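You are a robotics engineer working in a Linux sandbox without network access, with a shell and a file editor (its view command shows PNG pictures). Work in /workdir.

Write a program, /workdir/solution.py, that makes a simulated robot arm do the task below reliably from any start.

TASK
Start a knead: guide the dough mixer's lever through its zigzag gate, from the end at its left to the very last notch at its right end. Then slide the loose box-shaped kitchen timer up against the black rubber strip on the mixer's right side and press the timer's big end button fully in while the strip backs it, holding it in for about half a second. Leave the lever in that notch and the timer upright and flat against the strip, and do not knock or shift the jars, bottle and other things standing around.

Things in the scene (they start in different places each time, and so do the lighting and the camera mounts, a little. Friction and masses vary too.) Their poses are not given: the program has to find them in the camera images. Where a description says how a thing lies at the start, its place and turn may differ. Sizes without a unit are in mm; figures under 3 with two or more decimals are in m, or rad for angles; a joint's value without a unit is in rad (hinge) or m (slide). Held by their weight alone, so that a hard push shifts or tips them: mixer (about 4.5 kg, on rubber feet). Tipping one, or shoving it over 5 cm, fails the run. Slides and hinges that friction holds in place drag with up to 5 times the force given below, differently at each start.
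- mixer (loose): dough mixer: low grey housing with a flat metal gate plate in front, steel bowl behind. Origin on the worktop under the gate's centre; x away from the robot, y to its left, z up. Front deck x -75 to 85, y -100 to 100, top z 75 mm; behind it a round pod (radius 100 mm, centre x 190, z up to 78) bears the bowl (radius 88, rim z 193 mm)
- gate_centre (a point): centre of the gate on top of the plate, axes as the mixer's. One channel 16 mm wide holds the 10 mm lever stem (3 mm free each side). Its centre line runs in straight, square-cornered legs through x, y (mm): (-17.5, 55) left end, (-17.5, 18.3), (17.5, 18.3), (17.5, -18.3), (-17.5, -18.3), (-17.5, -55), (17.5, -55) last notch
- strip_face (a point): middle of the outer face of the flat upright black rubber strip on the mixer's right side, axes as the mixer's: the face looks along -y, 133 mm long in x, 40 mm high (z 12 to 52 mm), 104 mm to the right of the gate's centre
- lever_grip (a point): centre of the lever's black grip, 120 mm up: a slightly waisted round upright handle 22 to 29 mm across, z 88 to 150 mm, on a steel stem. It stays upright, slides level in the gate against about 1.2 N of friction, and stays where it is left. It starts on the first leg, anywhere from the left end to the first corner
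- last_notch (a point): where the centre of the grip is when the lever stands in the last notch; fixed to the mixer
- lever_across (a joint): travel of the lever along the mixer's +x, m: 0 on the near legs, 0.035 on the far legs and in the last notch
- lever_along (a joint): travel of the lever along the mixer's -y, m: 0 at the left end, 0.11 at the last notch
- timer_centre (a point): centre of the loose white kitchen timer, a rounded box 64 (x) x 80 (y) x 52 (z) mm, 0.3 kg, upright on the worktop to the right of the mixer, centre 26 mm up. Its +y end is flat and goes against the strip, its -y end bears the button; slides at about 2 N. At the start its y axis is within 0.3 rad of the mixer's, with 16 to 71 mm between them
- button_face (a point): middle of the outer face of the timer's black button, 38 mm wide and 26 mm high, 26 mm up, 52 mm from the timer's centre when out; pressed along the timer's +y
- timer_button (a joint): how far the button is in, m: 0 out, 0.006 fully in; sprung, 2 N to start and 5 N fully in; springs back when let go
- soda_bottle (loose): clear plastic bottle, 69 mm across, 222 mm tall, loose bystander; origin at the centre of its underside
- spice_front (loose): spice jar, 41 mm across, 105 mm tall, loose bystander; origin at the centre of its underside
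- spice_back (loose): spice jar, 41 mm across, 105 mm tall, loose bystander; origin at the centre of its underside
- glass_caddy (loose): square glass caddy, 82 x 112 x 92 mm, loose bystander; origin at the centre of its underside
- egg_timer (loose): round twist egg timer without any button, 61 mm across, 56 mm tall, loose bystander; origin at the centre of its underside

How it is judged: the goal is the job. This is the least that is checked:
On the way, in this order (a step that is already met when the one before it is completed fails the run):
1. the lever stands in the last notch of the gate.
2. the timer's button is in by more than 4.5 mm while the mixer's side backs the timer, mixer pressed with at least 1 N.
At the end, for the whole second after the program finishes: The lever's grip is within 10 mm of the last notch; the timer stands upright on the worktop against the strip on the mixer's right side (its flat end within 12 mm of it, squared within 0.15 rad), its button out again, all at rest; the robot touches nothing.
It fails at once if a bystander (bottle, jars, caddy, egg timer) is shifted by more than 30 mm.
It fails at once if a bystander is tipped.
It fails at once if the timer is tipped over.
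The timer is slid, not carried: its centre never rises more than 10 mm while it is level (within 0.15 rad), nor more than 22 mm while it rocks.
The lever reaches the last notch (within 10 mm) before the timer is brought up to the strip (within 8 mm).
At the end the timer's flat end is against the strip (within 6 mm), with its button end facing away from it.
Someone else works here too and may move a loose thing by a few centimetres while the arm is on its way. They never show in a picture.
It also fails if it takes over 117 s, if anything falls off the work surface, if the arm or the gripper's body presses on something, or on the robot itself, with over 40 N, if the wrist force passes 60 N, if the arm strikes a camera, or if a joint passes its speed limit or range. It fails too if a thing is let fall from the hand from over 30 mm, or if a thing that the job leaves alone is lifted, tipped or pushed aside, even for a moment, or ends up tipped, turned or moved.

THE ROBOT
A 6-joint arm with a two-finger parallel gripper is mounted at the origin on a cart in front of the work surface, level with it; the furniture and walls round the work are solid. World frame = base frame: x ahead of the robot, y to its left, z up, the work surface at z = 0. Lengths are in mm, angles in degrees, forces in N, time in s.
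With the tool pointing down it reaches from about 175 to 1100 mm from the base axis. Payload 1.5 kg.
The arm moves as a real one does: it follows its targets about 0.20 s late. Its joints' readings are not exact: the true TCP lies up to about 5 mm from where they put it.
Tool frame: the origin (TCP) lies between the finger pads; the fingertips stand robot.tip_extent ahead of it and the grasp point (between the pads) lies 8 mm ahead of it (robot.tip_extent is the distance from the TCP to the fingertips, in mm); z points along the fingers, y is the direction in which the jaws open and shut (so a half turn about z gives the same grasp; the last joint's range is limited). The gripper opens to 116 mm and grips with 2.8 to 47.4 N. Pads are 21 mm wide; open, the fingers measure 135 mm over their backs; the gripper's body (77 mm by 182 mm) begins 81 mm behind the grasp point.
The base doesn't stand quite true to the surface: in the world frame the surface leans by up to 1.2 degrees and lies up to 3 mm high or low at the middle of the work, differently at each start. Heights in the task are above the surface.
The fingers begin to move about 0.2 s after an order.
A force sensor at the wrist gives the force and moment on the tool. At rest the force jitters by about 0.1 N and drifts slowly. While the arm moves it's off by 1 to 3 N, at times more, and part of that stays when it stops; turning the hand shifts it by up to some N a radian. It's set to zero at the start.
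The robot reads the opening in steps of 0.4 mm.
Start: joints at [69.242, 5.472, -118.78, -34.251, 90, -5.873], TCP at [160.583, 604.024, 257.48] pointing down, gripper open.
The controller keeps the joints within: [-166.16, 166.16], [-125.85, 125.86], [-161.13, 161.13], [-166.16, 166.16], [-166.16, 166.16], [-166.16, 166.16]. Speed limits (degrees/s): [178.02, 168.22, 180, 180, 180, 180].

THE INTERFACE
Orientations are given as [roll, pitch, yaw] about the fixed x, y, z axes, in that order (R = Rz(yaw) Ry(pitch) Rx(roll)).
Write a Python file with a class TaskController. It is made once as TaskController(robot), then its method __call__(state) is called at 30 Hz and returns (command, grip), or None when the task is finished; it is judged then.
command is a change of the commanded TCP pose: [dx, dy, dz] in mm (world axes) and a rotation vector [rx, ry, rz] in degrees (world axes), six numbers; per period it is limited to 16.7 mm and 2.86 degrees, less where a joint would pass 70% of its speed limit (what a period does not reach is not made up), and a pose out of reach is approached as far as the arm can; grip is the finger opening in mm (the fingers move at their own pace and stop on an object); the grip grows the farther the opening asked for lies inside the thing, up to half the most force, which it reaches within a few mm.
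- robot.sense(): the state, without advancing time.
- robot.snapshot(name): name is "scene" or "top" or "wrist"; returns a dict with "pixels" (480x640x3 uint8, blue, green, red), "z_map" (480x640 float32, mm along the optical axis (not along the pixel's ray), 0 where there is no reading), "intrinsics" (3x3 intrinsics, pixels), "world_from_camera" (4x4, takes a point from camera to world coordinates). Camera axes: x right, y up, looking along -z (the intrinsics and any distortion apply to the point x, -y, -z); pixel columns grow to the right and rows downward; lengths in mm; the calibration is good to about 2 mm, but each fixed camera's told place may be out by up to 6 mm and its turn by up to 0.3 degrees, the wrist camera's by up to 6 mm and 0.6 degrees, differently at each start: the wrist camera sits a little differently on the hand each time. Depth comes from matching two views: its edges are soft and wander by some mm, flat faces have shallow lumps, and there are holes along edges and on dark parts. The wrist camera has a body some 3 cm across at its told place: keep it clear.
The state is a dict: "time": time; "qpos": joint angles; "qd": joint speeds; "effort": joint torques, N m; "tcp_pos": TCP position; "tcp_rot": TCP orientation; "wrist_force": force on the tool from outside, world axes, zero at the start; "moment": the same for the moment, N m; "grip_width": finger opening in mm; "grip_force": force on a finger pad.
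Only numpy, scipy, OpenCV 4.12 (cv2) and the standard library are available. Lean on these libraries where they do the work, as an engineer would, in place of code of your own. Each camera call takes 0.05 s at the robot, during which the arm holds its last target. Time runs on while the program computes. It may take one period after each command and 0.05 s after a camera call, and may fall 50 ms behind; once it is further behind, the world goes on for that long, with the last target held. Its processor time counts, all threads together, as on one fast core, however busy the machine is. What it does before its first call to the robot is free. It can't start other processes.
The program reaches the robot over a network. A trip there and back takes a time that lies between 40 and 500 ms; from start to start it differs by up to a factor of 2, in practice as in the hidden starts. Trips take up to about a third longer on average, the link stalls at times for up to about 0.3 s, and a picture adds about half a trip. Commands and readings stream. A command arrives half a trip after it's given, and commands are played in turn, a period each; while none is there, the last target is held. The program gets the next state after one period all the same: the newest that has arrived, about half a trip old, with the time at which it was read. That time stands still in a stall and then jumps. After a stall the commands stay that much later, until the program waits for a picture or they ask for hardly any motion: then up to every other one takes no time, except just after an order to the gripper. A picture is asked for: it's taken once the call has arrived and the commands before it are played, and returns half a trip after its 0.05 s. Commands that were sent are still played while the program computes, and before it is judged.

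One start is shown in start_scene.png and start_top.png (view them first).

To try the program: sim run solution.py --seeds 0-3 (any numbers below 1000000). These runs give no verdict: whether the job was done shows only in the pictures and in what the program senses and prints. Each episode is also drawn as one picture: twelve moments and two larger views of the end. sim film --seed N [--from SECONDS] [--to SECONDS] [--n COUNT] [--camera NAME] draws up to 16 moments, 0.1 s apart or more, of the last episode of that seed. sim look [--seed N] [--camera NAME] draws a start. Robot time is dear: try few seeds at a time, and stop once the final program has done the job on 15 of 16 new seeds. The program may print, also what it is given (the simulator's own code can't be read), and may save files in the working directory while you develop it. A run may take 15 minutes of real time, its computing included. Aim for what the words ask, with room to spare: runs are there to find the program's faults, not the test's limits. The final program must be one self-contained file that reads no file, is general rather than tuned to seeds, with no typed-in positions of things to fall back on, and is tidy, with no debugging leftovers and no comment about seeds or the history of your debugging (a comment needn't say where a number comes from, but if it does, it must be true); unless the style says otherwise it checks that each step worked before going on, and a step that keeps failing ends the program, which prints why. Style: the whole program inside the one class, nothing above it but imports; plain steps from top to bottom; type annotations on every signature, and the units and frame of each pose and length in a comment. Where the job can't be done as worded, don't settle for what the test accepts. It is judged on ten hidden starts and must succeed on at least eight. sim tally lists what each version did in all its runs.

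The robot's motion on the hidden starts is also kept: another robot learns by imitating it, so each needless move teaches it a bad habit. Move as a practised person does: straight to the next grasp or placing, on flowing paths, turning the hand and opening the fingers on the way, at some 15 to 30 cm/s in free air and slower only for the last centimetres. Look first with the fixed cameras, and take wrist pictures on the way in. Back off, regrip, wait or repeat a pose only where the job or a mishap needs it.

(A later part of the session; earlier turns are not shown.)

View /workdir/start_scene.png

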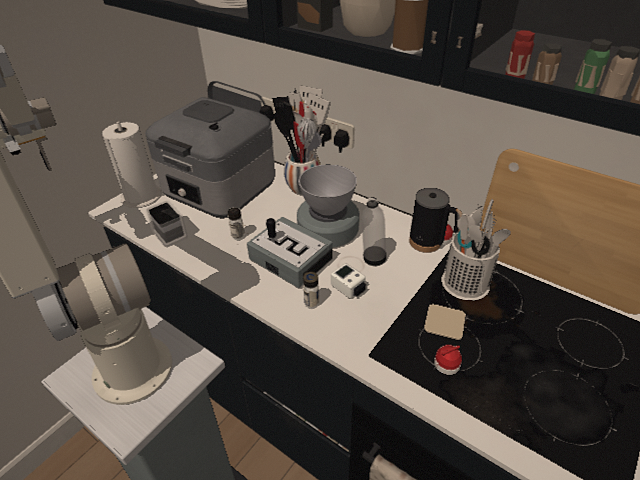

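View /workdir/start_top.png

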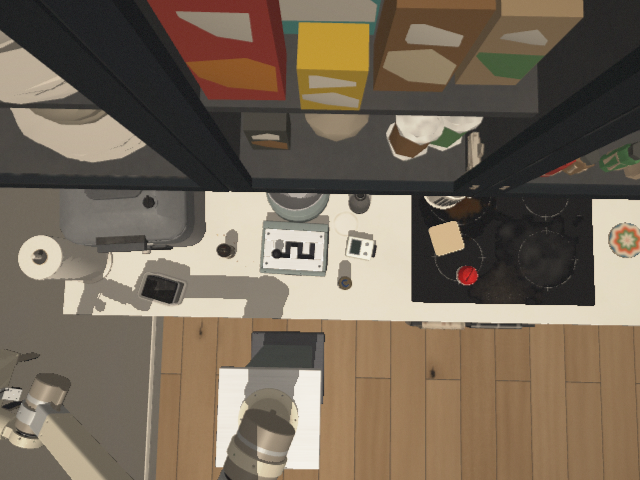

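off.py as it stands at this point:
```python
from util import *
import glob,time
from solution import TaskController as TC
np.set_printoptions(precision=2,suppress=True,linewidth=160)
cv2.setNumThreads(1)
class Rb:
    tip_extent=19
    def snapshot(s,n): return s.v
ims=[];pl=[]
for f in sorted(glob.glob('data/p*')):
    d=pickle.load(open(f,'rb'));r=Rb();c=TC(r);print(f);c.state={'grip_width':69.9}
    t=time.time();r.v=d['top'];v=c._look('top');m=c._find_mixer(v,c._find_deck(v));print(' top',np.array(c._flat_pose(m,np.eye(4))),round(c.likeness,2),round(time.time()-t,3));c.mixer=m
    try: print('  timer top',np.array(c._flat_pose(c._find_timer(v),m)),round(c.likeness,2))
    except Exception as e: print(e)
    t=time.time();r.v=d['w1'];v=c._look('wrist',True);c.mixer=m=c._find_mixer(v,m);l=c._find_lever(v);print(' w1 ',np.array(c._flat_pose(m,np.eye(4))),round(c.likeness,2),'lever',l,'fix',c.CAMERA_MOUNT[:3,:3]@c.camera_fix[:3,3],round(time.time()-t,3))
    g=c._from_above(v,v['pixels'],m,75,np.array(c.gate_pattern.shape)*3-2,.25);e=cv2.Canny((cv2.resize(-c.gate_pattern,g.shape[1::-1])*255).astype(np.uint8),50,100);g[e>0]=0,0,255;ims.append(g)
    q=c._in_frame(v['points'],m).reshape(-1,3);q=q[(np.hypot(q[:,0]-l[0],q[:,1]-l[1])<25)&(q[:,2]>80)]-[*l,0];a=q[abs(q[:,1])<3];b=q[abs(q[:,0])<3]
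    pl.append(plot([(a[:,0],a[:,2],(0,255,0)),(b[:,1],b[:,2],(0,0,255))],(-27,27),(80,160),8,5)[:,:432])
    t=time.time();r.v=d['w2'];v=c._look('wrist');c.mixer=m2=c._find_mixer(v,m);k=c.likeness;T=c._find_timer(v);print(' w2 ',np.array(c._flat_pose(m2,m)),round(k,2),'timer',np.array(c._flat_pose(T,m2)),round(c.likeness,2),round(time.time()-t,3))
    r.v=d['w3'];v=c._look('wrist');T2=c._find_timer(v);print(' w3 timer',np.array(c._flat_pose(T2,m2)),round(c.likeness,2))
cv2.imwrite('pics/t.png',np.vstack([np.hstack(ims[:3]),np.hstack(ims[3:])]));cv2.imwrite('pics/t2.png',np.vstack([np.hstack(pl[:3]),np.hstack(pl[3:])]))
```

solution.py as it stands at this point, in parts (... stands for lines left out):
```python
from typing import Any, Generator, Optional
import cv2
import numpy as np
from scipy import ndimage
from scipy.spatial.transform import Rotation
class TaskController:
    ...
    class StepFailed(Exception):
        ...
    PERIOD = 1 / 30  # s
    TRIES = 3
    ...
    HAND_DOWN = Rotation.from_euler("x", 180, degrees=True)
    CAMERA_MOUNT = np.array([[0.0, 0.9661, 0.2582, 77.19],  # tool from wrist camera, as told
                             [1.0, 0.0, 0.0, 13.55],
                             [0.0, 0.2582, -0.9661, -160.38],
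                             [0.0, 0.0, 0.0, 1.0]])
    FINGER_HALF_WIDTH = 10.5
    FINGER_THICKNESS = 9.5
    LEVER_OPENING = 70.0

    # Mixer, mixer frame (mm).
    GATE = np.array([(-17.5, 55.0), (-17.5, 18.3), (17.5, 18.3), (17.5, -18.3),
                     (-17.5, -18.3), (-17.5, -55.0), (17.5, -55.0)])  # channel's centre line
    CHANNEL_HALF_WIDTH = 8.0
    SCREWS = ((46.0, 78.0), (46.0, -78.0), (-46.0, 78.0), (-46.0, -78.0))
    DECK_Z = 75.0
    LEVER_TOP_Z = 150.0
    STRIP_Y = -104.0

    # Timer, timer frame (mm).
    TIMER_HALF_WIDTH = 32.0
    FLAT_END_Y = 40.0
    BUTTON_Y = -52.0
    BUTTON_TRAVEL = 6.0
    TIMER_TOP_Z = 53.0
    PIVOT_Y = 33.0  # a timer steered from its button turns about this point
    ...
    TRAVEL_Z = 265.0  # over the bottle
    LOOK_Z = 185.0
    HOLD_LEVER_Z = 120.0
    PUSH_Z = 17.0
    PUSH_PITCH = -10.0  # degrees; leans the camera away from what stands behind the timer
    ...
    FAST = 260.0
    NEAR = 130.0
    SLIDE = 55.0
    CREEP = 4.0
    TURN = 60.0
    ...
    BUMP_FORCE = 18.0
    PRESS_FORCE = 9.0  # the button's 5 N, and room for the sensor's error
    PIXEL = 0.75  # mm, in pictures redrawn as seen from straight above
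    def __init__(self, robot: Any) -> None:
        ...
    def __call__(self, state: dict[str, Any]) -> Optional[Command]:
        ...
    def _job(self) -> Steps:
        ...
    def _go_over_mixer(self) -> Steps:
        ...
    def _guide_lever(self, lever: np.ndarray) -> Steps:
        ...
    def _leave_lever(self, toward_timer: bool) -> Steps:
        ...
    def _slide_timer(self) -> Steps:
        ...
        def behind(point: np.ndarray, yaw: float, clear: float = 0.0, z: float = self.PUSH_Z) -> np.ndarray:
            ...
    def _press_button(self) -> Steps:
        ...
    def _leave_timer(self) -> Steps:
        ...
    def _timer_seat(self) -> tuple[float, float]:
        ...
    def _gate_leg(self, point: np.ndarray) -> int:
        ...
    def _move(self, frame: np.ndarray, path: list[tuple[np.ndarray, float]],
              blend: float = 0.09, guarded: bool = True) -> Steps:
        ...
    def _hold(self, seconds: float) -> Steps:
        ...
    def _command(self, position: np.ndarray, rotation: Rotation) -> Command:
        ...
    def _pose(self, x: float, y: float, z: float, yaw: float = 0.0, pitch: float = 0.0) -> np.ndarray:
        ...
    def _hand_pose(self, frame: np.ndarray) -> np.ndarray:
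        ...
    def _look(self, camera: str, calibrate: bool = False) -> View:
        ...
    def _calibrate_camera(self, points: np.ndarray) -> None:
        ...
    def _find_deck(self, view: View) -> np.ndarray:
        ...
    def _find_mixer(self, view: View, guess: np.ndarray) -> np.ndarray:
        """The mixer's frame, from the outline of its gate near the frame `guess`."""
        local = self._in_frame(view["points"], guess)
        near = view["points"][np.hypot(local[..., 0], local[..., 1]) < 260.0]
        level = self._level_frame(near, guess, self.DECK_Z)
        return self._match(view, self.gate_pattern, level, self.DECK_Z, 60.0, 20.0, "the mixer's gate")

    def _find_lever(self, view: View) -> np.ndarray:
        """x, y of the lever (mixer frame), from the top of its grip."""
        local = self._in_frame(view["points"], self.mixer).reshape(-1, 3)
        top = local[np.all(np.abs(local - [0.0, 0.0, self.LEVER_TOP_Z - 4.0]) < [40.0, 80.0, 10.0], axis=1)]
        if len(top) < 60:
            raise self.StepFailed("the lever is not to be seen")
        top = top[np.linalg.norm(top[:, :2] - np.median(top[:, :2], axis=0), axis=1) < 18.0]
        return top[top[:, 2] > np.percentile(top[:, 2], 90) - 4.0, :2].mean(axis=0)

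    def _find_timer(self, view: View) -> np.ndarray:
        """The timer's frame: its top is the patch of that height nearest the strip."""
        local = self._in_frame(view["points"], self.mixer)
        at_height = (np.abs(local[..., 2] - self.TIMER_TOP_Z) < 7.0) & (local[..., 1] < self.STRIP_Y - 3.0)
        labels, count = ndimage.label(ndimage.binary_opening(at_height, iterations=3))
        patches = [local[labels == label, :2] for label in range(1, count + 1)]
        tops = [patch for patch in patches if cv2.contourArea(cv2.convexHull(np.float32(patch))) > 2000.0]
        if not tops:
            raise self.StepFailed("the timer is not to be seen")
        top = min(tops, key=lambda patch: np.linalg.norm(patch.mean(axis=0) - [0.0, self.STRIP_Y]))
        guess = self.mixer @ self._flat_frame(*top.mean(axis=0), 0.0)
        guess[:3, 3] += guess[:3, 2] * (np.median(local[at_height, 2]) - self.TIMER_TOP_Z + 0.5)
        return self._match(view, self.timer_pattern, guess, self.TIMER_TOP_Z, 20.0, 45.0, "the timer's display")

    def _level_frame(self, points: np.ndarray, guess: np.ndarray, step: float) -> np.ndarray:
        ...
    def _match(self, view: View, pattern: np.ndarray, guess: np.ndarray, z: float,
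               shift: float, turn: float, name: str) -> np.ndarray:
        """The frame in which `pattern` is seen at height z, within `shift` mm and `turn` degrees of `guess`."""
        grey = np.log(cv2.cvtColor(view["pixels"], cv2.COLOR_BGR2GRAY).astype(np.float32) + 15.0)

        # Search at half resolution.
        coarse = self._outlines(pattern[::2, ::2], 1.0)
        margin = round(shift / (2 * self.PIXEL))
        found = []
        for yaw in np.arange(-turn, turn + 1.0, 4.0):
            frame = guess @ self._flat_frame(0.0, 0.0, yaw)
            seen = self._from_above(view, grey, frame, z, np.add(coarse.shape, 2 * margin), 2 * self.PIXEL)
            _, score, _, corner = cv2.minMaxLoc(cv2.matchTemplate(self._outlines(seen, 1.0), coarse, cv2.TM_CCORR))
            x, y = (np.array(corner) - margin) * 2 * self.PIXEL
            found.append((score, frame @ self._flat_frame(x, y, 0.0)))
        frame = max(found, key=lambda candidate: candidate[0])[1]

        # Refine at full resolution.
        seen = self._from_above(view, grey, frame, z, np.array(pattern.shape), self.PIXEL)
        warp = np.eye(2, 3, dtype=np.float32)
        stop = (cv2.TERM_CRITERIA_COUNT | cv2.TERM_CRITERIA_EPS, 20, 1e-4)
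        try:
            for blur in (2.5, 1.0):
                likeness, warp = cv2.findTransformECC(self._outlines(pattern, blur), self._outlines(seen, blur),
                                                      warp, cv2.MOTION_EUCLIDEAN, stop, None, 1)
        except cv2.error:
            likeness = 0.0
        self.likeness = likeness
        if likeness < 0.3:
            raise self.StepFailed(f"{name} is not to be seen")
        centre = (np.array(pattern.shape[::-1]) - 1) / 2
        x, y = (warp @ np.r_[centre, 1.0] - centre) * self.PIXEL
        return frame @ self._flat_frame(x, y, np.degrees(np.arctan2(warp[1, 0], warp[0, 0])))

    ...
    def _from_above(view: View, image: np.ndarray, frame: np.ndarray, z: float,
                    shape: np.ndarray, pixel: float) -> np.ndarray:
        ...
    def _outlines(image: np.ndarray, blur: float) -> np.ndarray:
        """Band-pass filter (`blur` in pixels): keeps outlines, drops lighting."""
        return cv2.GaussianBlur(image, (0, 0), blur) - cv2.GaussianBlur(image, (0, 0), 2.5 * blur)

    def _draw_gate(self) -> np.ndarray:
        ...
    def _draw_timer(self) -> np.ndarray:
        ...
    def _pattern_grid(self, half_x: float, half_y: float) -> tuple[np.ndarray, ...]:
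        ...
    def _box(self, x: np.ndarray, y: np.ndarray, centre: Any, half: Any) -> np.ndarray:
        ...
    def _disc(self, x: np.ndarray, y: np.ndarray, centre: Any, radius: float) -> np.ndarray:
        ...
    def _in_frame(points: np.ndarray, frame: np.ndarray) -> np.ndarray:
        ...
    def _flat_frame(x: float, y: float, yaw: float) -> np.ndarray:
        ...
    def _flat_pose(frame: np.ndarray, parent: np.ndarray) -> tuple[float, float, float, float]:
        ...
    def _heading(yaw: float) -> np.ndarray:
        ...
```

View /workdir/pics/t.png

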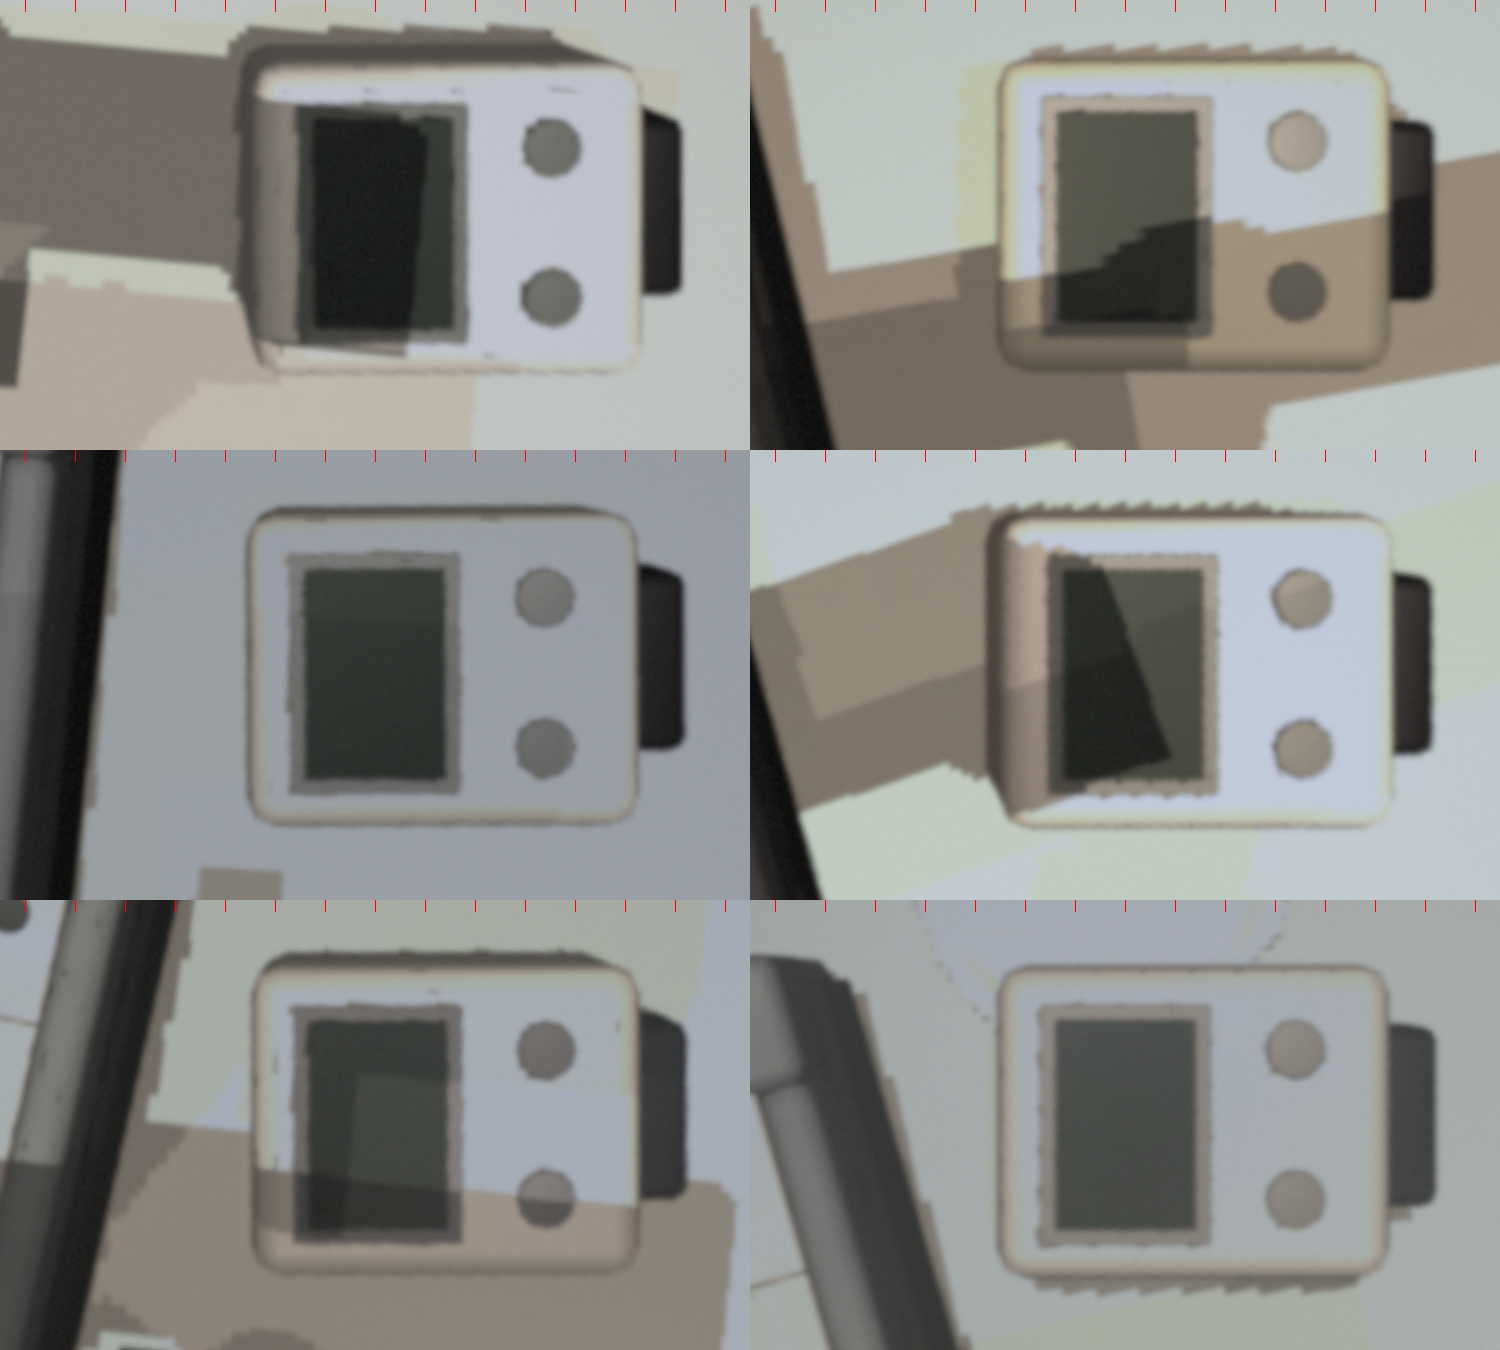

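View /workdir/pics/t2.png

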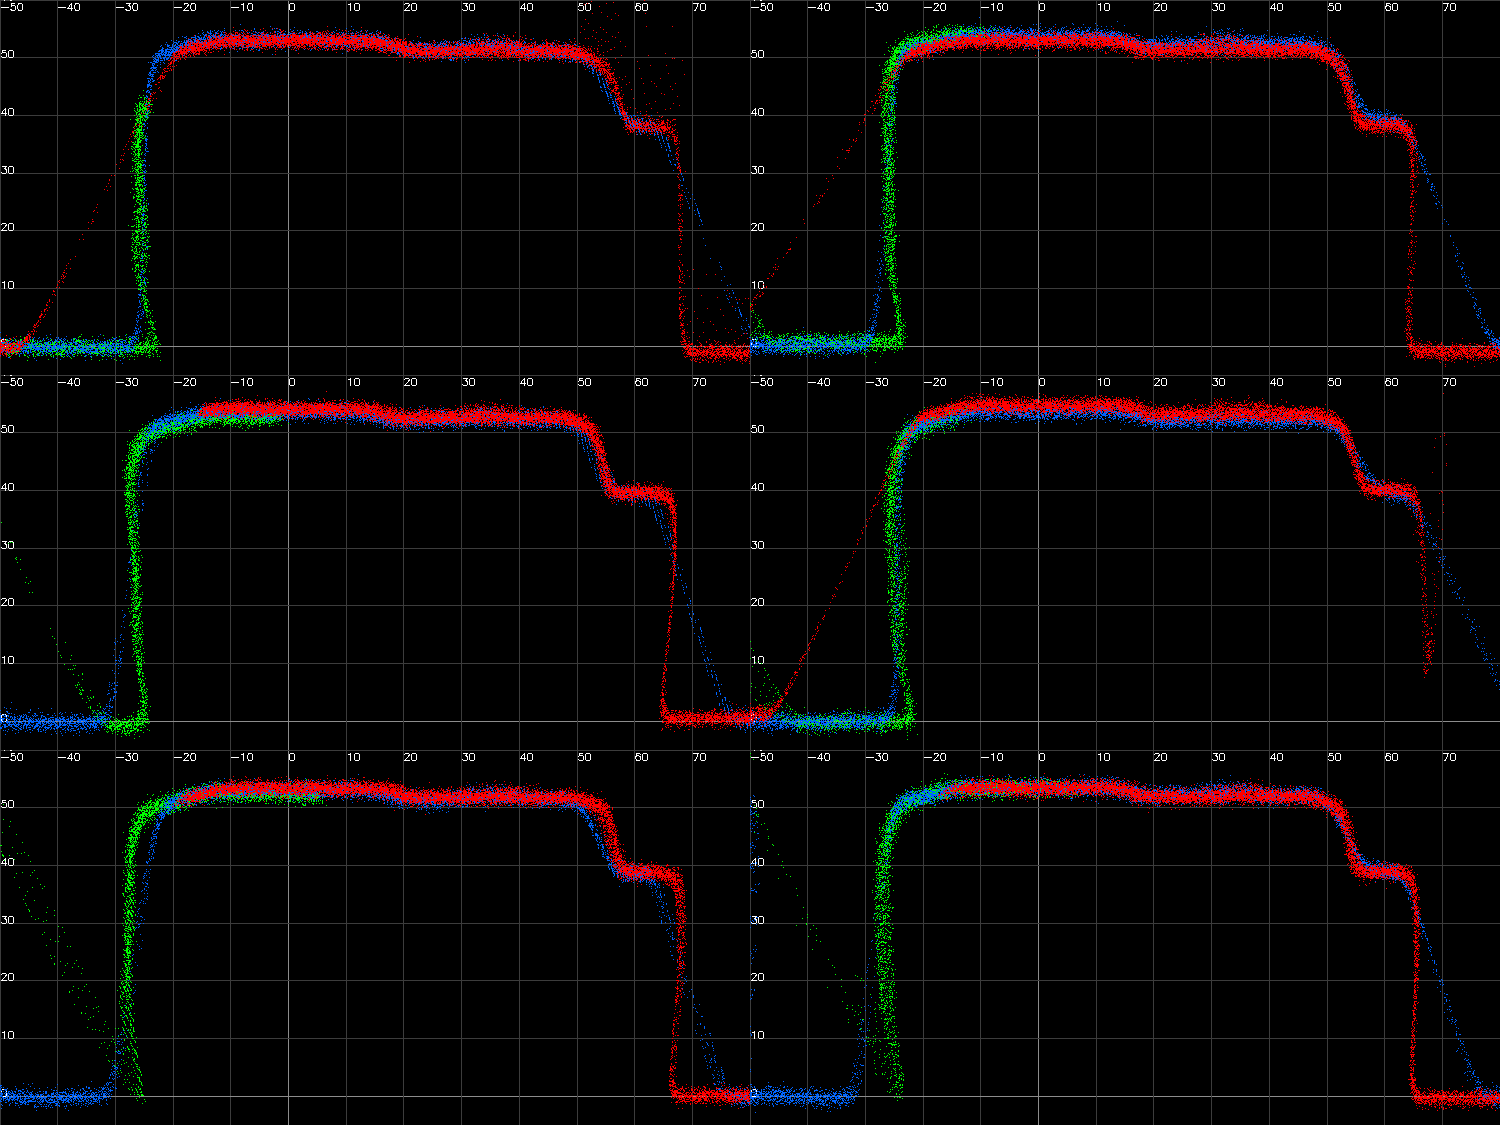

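```bash
cd /workdir; python3 - <<'E'
s=open('solution.py').read()
s=s.replace('''keeps outlines, drops lighting."""
        return cv2.GaussianBlur(image, (0, 0), blur) - cv2.GaussianBlur(image, (0, 0), 2.5 * blur)''','''keeps outlines, drops lighting, and lets no outline outweigh the rest."""
        return np.tanh(8.0 * (cv2.GaussianBlur(image, (0, 0), blur) - cv2.GaussianBlur(image, (0, 0), 2.5 * blur)))''')
s=s.replace("coarse, cv2.TM_CCORR))","coarse, cv2.TM_CCORR_NORMED))")
open('solution.py','w').write(s)
s=open('off.py').read()
s=s.replace("    t=time.time();r.v=d['w2'];v=c._look('wrist');c.mixer=m2=c._find_mixer(v,m);k=c.likeness;","""    t=time.time();r.v=d['w2'];v=c._look('wrist')
    try: c.mixer=m2=c._find_mixer(v,m)
    except Exception as e: print(e);m2=m
    k=c.likeness;""")
open('off.py','w').write(s)
E
OMP_NUM_THREADS=1 python3 off.py
```

View /workdir/pics/t.png

View /workdir/pics/t2.png

```text
data/p453_-134.pkl
 top [ 450.97 -132.48    3.58   -4.25] 0.63 0.06
the timer is not to be seen
 w1  [ 448.68 -132.89    5.65   -4.62] 0.6 lever [-15.96  43.6 ] fix [ 0.17  0.48 -0.  ] 0.036
 w2  [ 0.16 -0.78  0.01  0.31] 0.54 timer [  26.54 -214.15   -0.1     9.89] 0.78 0.057
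 w3 timer [  27.06 -215.     -0.14    9.9 ] 0.77
data/p462_47.pkl
 top [457.6   48.59   4.87   3.93] 0.56 0.047
  timer top [  20.58 -189.68    0.21  -13.9 ] 0.61
 w1  [459.04  49.94   4.17   3.11] 0.61 lever [-16.06  24.23] fix [ 1.26  0.86 -0.  ] 0.037
 w2  [ 2.45 -1.24 -0.69 -0.19] 0.45 timer [  21.02 -190.08    0.06  -13.26] 0.81 0.077
 w3 timer [  23.12 -189.99   -0.46  -13.42] 0.87
data/p469_-79.pkl
 top [466.29 -78.27  -2.31  -2.51] 0.64 0.07
  timer top [  25.3  -178.34   -0.89    6.16] 0.69
 w1  [466.18 -75.47  11.17  -2.67] 0.69 lever [-17.31  19.14] fix [ 0.21 -2.76 -0.  ] 0.041
 w2  [ 1.   -0.59  0.91 -0.11] 0.57 timer [  24.44 -177.31   -0.01    6.27] 0.95 0.078
 w3 timer [  24.53 -178.31    0.5     6.33] 0.87
data/p479_-95.pkl
 top [472.03 -95.55  -8.65  -4.31] 0.53 0.058
  timer top [  21.46 -192.29   -0.38  -16.52] 0.6
 w1  [473.19 -96.66   0.48  -4.51] 0.65 lever [-16.81  52.57] fix [-4.37 -2.44  0.  ] 0.042
 w2  [ 2.06 -0.16  0.17  0.01] 0.6 timer [  20.97 -192.19    0.01  -15.53] 0.79 0.065
 w3 timer [  23.19 -192.39    0.16  -15.35] 0.87
data/p510_-115.pkl
 top [ 507.3  -116.88   -6.48   -6.79] 0.65 0.057
  timer top [  19.64 -171.16    0.75   12.35] 0.67
 w1  [ 512.93 -118.52    4.82   -6.89] 0.73 lever [-16.4   32.87] fix [-1.84 -1.13 -0.  ] 0.046
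 w2  [ 0.67 -2.12  0.51 -0.02] 0.55 timer [  20.28 -169.13   -0.39   12.95] 0.82 0.083
 w3 timer [  21.75 -171.05   -0.48   12.78] 0.91
data/p530_-66.pkl
 top [519.77 -68.08   2.66   3.36] 0.61 0.059
the timer is not to be seen
 w1  [515.46 -70.48   4.26   3.14] 0.75 lever [-15.85  28.73] fix [-0.25 -3.5  -0.  ] 0.043
 w2  [ 1.31 -0.7  -0.   -0.21] 0.62 timer [  29.21 -167.15   -0.12  -16.  ] 0.94 0.079
 w3 timer [  29.71 -167.55   -0.29  -16.09] 0.83
```

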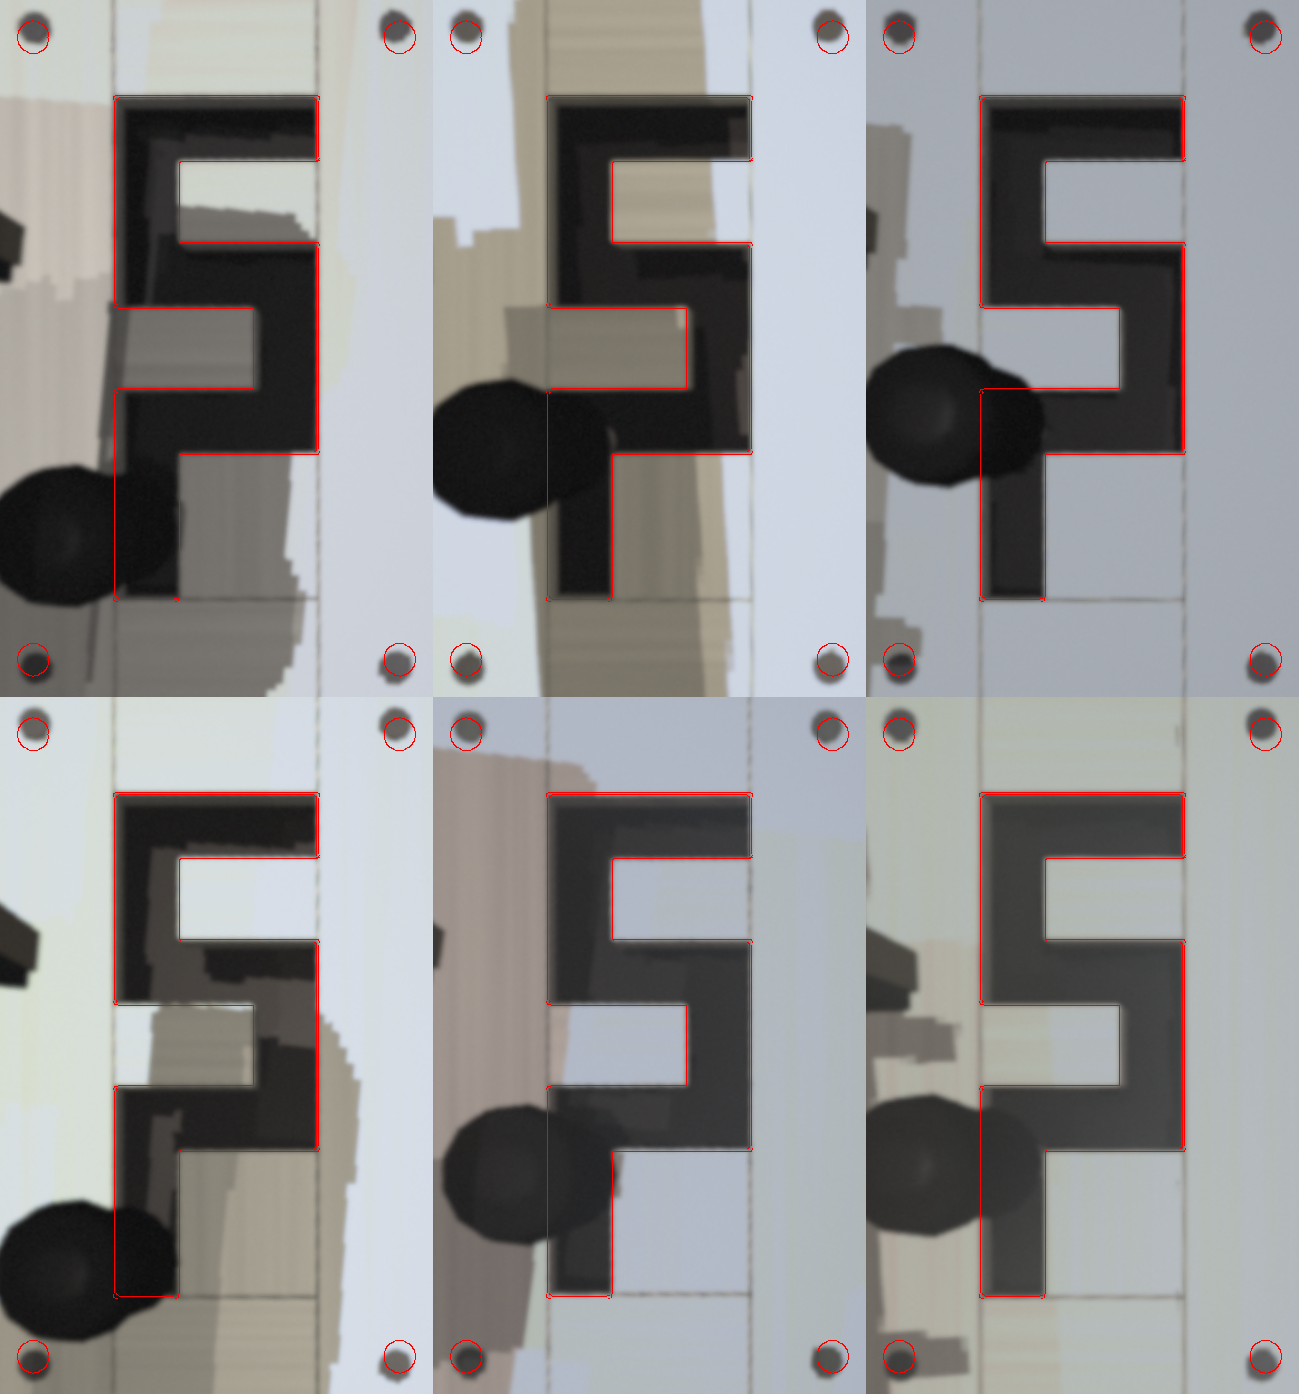

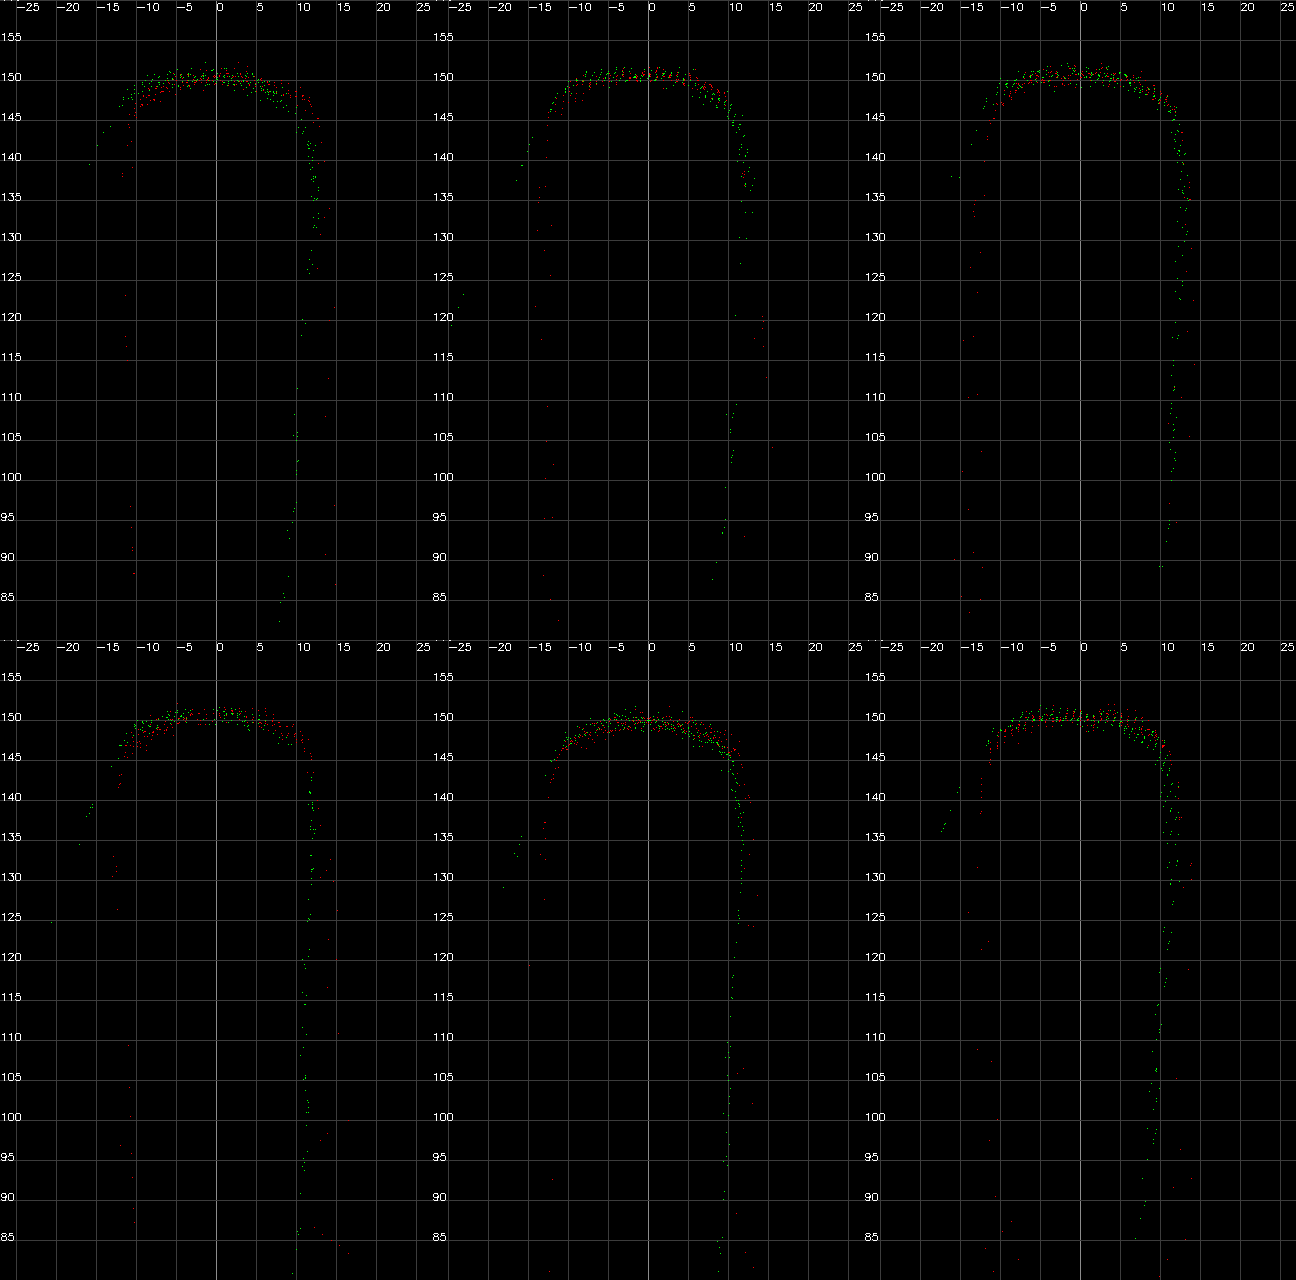

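```bash
cd /workdir; python3 - <<'E'
s=open('solution.py').read()
s=s.replace("((46.0, 78.0), (46.0, -78.0), (-46.0, 78.0), (-46.0, -78.0))","((45.0, 80.0), (45.0, -80.0), (-45.0, 80.0), (-45.0, -80.0))")
s=s.replace("""        return top[top[:, 2] > np.percentile(top[:, 2], 90) - 4.0, :2].mean(axis=0)""","""        cap = top[top[:, 2] > np.percentile(top[:, 2], 90) - 5.0, :2]
        return np.percentile(cap, [2, 98], axis=0).mean(axis=0)""")
s=s.replace("""        local = self._in_frame(view["points"], guess)
        near = view["points"][np.hypot(local[..., 0], local[..., 1]) < 260.0]
        level = self._level_frame(near, guess, self.DECK_Z)
        return self._match(view, self.gate_pattern, level,""","""        return self._match(view, self.gate_pattern, guess,""")
s=s.replace("""        guess[:3, 3] += guess[:3, 2] * (np.median(local[at_height, 2]) - self.TIMER_TOP_Z + 0.5)
""","")
s=s.replace("""        grey = np.log(cv2""","""        near = np.linalg.norm(view["points"][..., :2] - guess[:2, 3], axis=2) < 260.0
        guess = self._level_frame(view["points"][near], guess, z)
        grey = np.log(cv2""")
open('solution.py','w').write(s)
E
OMP_NUM_THREADS=1 python3 off.py | grep -v top
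cat > dbg_tail.py <<'E'


import pickle
Base=TaskController
class TaskController(Base):
    def __init__(s,r):
        super().__init__(r);s.log=[];s.views=[];s.ev=[];s.phase=''
    def __call__(s,st):
        try: o=super().__call__(st)
        except Exception:
            s.dump();raise
        g=s.steps;ph=''
        try: ph=g.gi_yieldfrom.gi_code.co_name
        except Exception: pass
        s.log.append((st,s.position.copy(),s.opening,ph,s.mixer.copy()))
        if o is None: s.dump()
        return o
    def dump(s):
        m=s.ev[0][1] if s.ev else np.eye(4)
        n=f'runs/r{int(m[0,3])}_{int(m[1,3])}.pkl';print(n)
        pickle.dump(dict(log=s.log,views=s.views,ev=s.ev,fix=s.camera_fix),open(n,'wb'))
    def _look(s,c,**k):
        v=super()._look(c,**k);s.views.append({k:x for k,x in v.items() if k!='points'});return v
    def _find_mixer(s,v,g):
        m=super()._find_mixer(v,g);s.ev.append(('mixer',m));print(f"{s.state['time']:.1f} mixer moved",np.round(s._flat_pose(m,g),1),np.round(getattr(s,'likeness',0),2));return m
    def _find_lever(s,v):
        m=super()._find_lever(v);print('   lever',np.round(m,1));return m
    def _find_timer(s,v):
        m=super()._find_timer(v);s.ev.append(('timer',m));print(f"{s.state['time']:.1f} timer",np.round(s._flat_pose(m,s.mixer),1),np.round(getattr(s,'likeness',0),2));return m
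E
mkdir -p runs; cat solution.py dbg_tail.py > dbg.py; sim run dbg.py --seeds 4-5
```

```text
data/p453_-134.pkl
the timer is not to be seen
 w1  [ 448.66 -132.92    5.64   -4.68] 0.65 lever [-16.77  44.49] fix [ 0.17  0.48 -0.  ] 0.04
 w2  [ 0.25 -0.68  0.02  0.07] 0.57 timer [  27.89 -214.45    0.36   10.28] 0.78 0.065
 w3 timer [  28.26 -216.12    0.66   10.31] 0.77
data/p462_47.pkl
 w1  [459.02  49.9    4.17   3.04] 0.66 lever [-16.49  23.5 ] fix [ 1.26  0.86 -0.  ] 0.036
 w2  [ 2.45 -1.52 -0.71 -0.15] 0.43 timer [  21.09 -189.79   -0.05  -13.24] 0.81 0.074
 w3 timer [  23.23 -189.58   -0.59  -13.39] 0.86
data/p469_-79.pkl
 w1  [466.13 -75.49  11.17  -2.71] 0.74 lever [-17.12  19.82] fix [ 0.21 -2.76 -0.  ] 0.036
 w2  [ 1.05 -0.67  0.92 -0.13] 0.58 timer [  24.62 -177.2    -0.06    6.34] 0.95 0.071
 w3 timer [  24.5  -178.68    0.01    6.4 ] 0.85
data/p479_-95.pkl
 w1  [473.16 -96.68   0.48  -4.5 ] 0.69 lever [-17.06  52.78] fix [-4.37 -2.44  0.  ] 0.037
 w2  [ 2.09 -0.07  0.16 -0.03] 0.62 timer [  21.11 -192.26   -0.03  -15.46] 0.79 0.057
 w3 timer [  23.21 -193.31    0.37  -15.25] 0.87
data/p510_-115.pkl
 w1  [ 512.91 -118.53    4.82   -6.92] 0.76 lever [-16.65  32.84] fix [-1.84 -1.13 -0.  ] 0.037
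 w2  [ 0.67 -1.78  0.51 -0.02] 0.56 timer [  20.51 -169.37    0.07   12.97] 0.82 0.064
 w3 timer [  22.06 -172.35   -0.34   12.85] 0.9
data/p530_-66.pkl
the timer is not to be seen
 w1  [515.44 -70.49   4.27   3.09] 0.8 lever [-16.43  28.75] fix [-0.25 -3.5  -0.  ] 0.04
 w2  [ 1.34 -0.61 -0.01 -0.15] 0.64 timer [  29.19 -167.24   -0.07  -16.  ] 0.94 0.06
 w3 timer [  29.53 -167.86   -0.51  -15.99] 0.82
seed 4: ran (19.26 s)
  peaks (forces smoothed over 0.04 s; joint_speed as a share of its limit): {'wrist_N': 22.42, 'joint_speed': 0.2}
  printed:
    0.0 mixer moved [-2.2  5.5 -1.7 -6.9] 0.67
    4.0 mixer moved [ 5.6 -0.8 11.2 -0. ] 0.77
       lever [-16.3  32.3]
    5.8 mixer moved [ 0.6 -0.3 -0.6  0. ] 0.67
    The hand met something unexpected.
    8.8 mixer moved [-0.3  0.1  0.7 -0.1] 0.67
       lever [-10.3  18.7]
    The lever is 79 mm from the last notch.
    10.4 mixer moved [ 0.4 -0.3 -0.6 -0. ] 0.6
    The hand met something unexpected.
    13.1 mixer moved [-0.3  0.3  0.7  0. ] 0.63
       lever [-3.9 17.2]
    The lever is 75 mm from the last notch.
    14.6 mixer moved [ 0.5 -0.3 -0.6 -0. ] 0.55
    The hand met something unexpected.
    17.3 mixer moved [-0.4  0.3  0.7  0. ] 0.57
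       lever [ 2.8 18.3]
    The lever is 75 mm from the last notch.
    Stopped: the lever would not go into the last notch
    runs/r507_-116.pkl
seed 5: ran (18.98 s)
  peaks (forces smoothed over 0.04 s; joint_speed as a share of its limit): {'wrist_N': 22.6, 'joint_speed': 0.21}
  printed:
    0.0 mixer moved [-3.8  5.  -0.8 -4.2] 0.56
    4.0 mixer moved [ 1.  -0.9  8.8 -0.3] 0.71
       lever [-16.2  52.3]
    5.7 mixer moved [ 0.2 -0.2 -0.2 -0.1] 0.67
    The hand met something unexpected.
    8.8 mixer moved [ 0.2 -0.   0.2  0.1] 0.68
       lever [-12.8  22.3]
    The lever is 83 mm from the last notch.
    10.4 mixer moved [ 0.1  0.  -0.2 -0.1] 0.61
    The hand met something unexpected.
    13.0 mixer moved [-0.2  0.1  0.2  0.1] 0.61
       lever [-7.2 20.4]
    The lever is 79 mm from the last notch.
    14.5 mixer moved [ 0.2 -0.1 -0.1  0. ] 0.58
    The hand met something unexpected.
    17.1 mixer moved [-0.2  0.2  0.2 -0. ] 0.58
       lever [-0.5 19. ]
    The lever is 76 mm from the last notch.
    Stopped: the lever would not go into the last notch
    runs/r472_-95.pkl
seed 4 drawn, picture: /workdir/pics/film_10_4.png
seed 5 drawn, picture: /workdir/pics/film_10_5.png
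2 run
```

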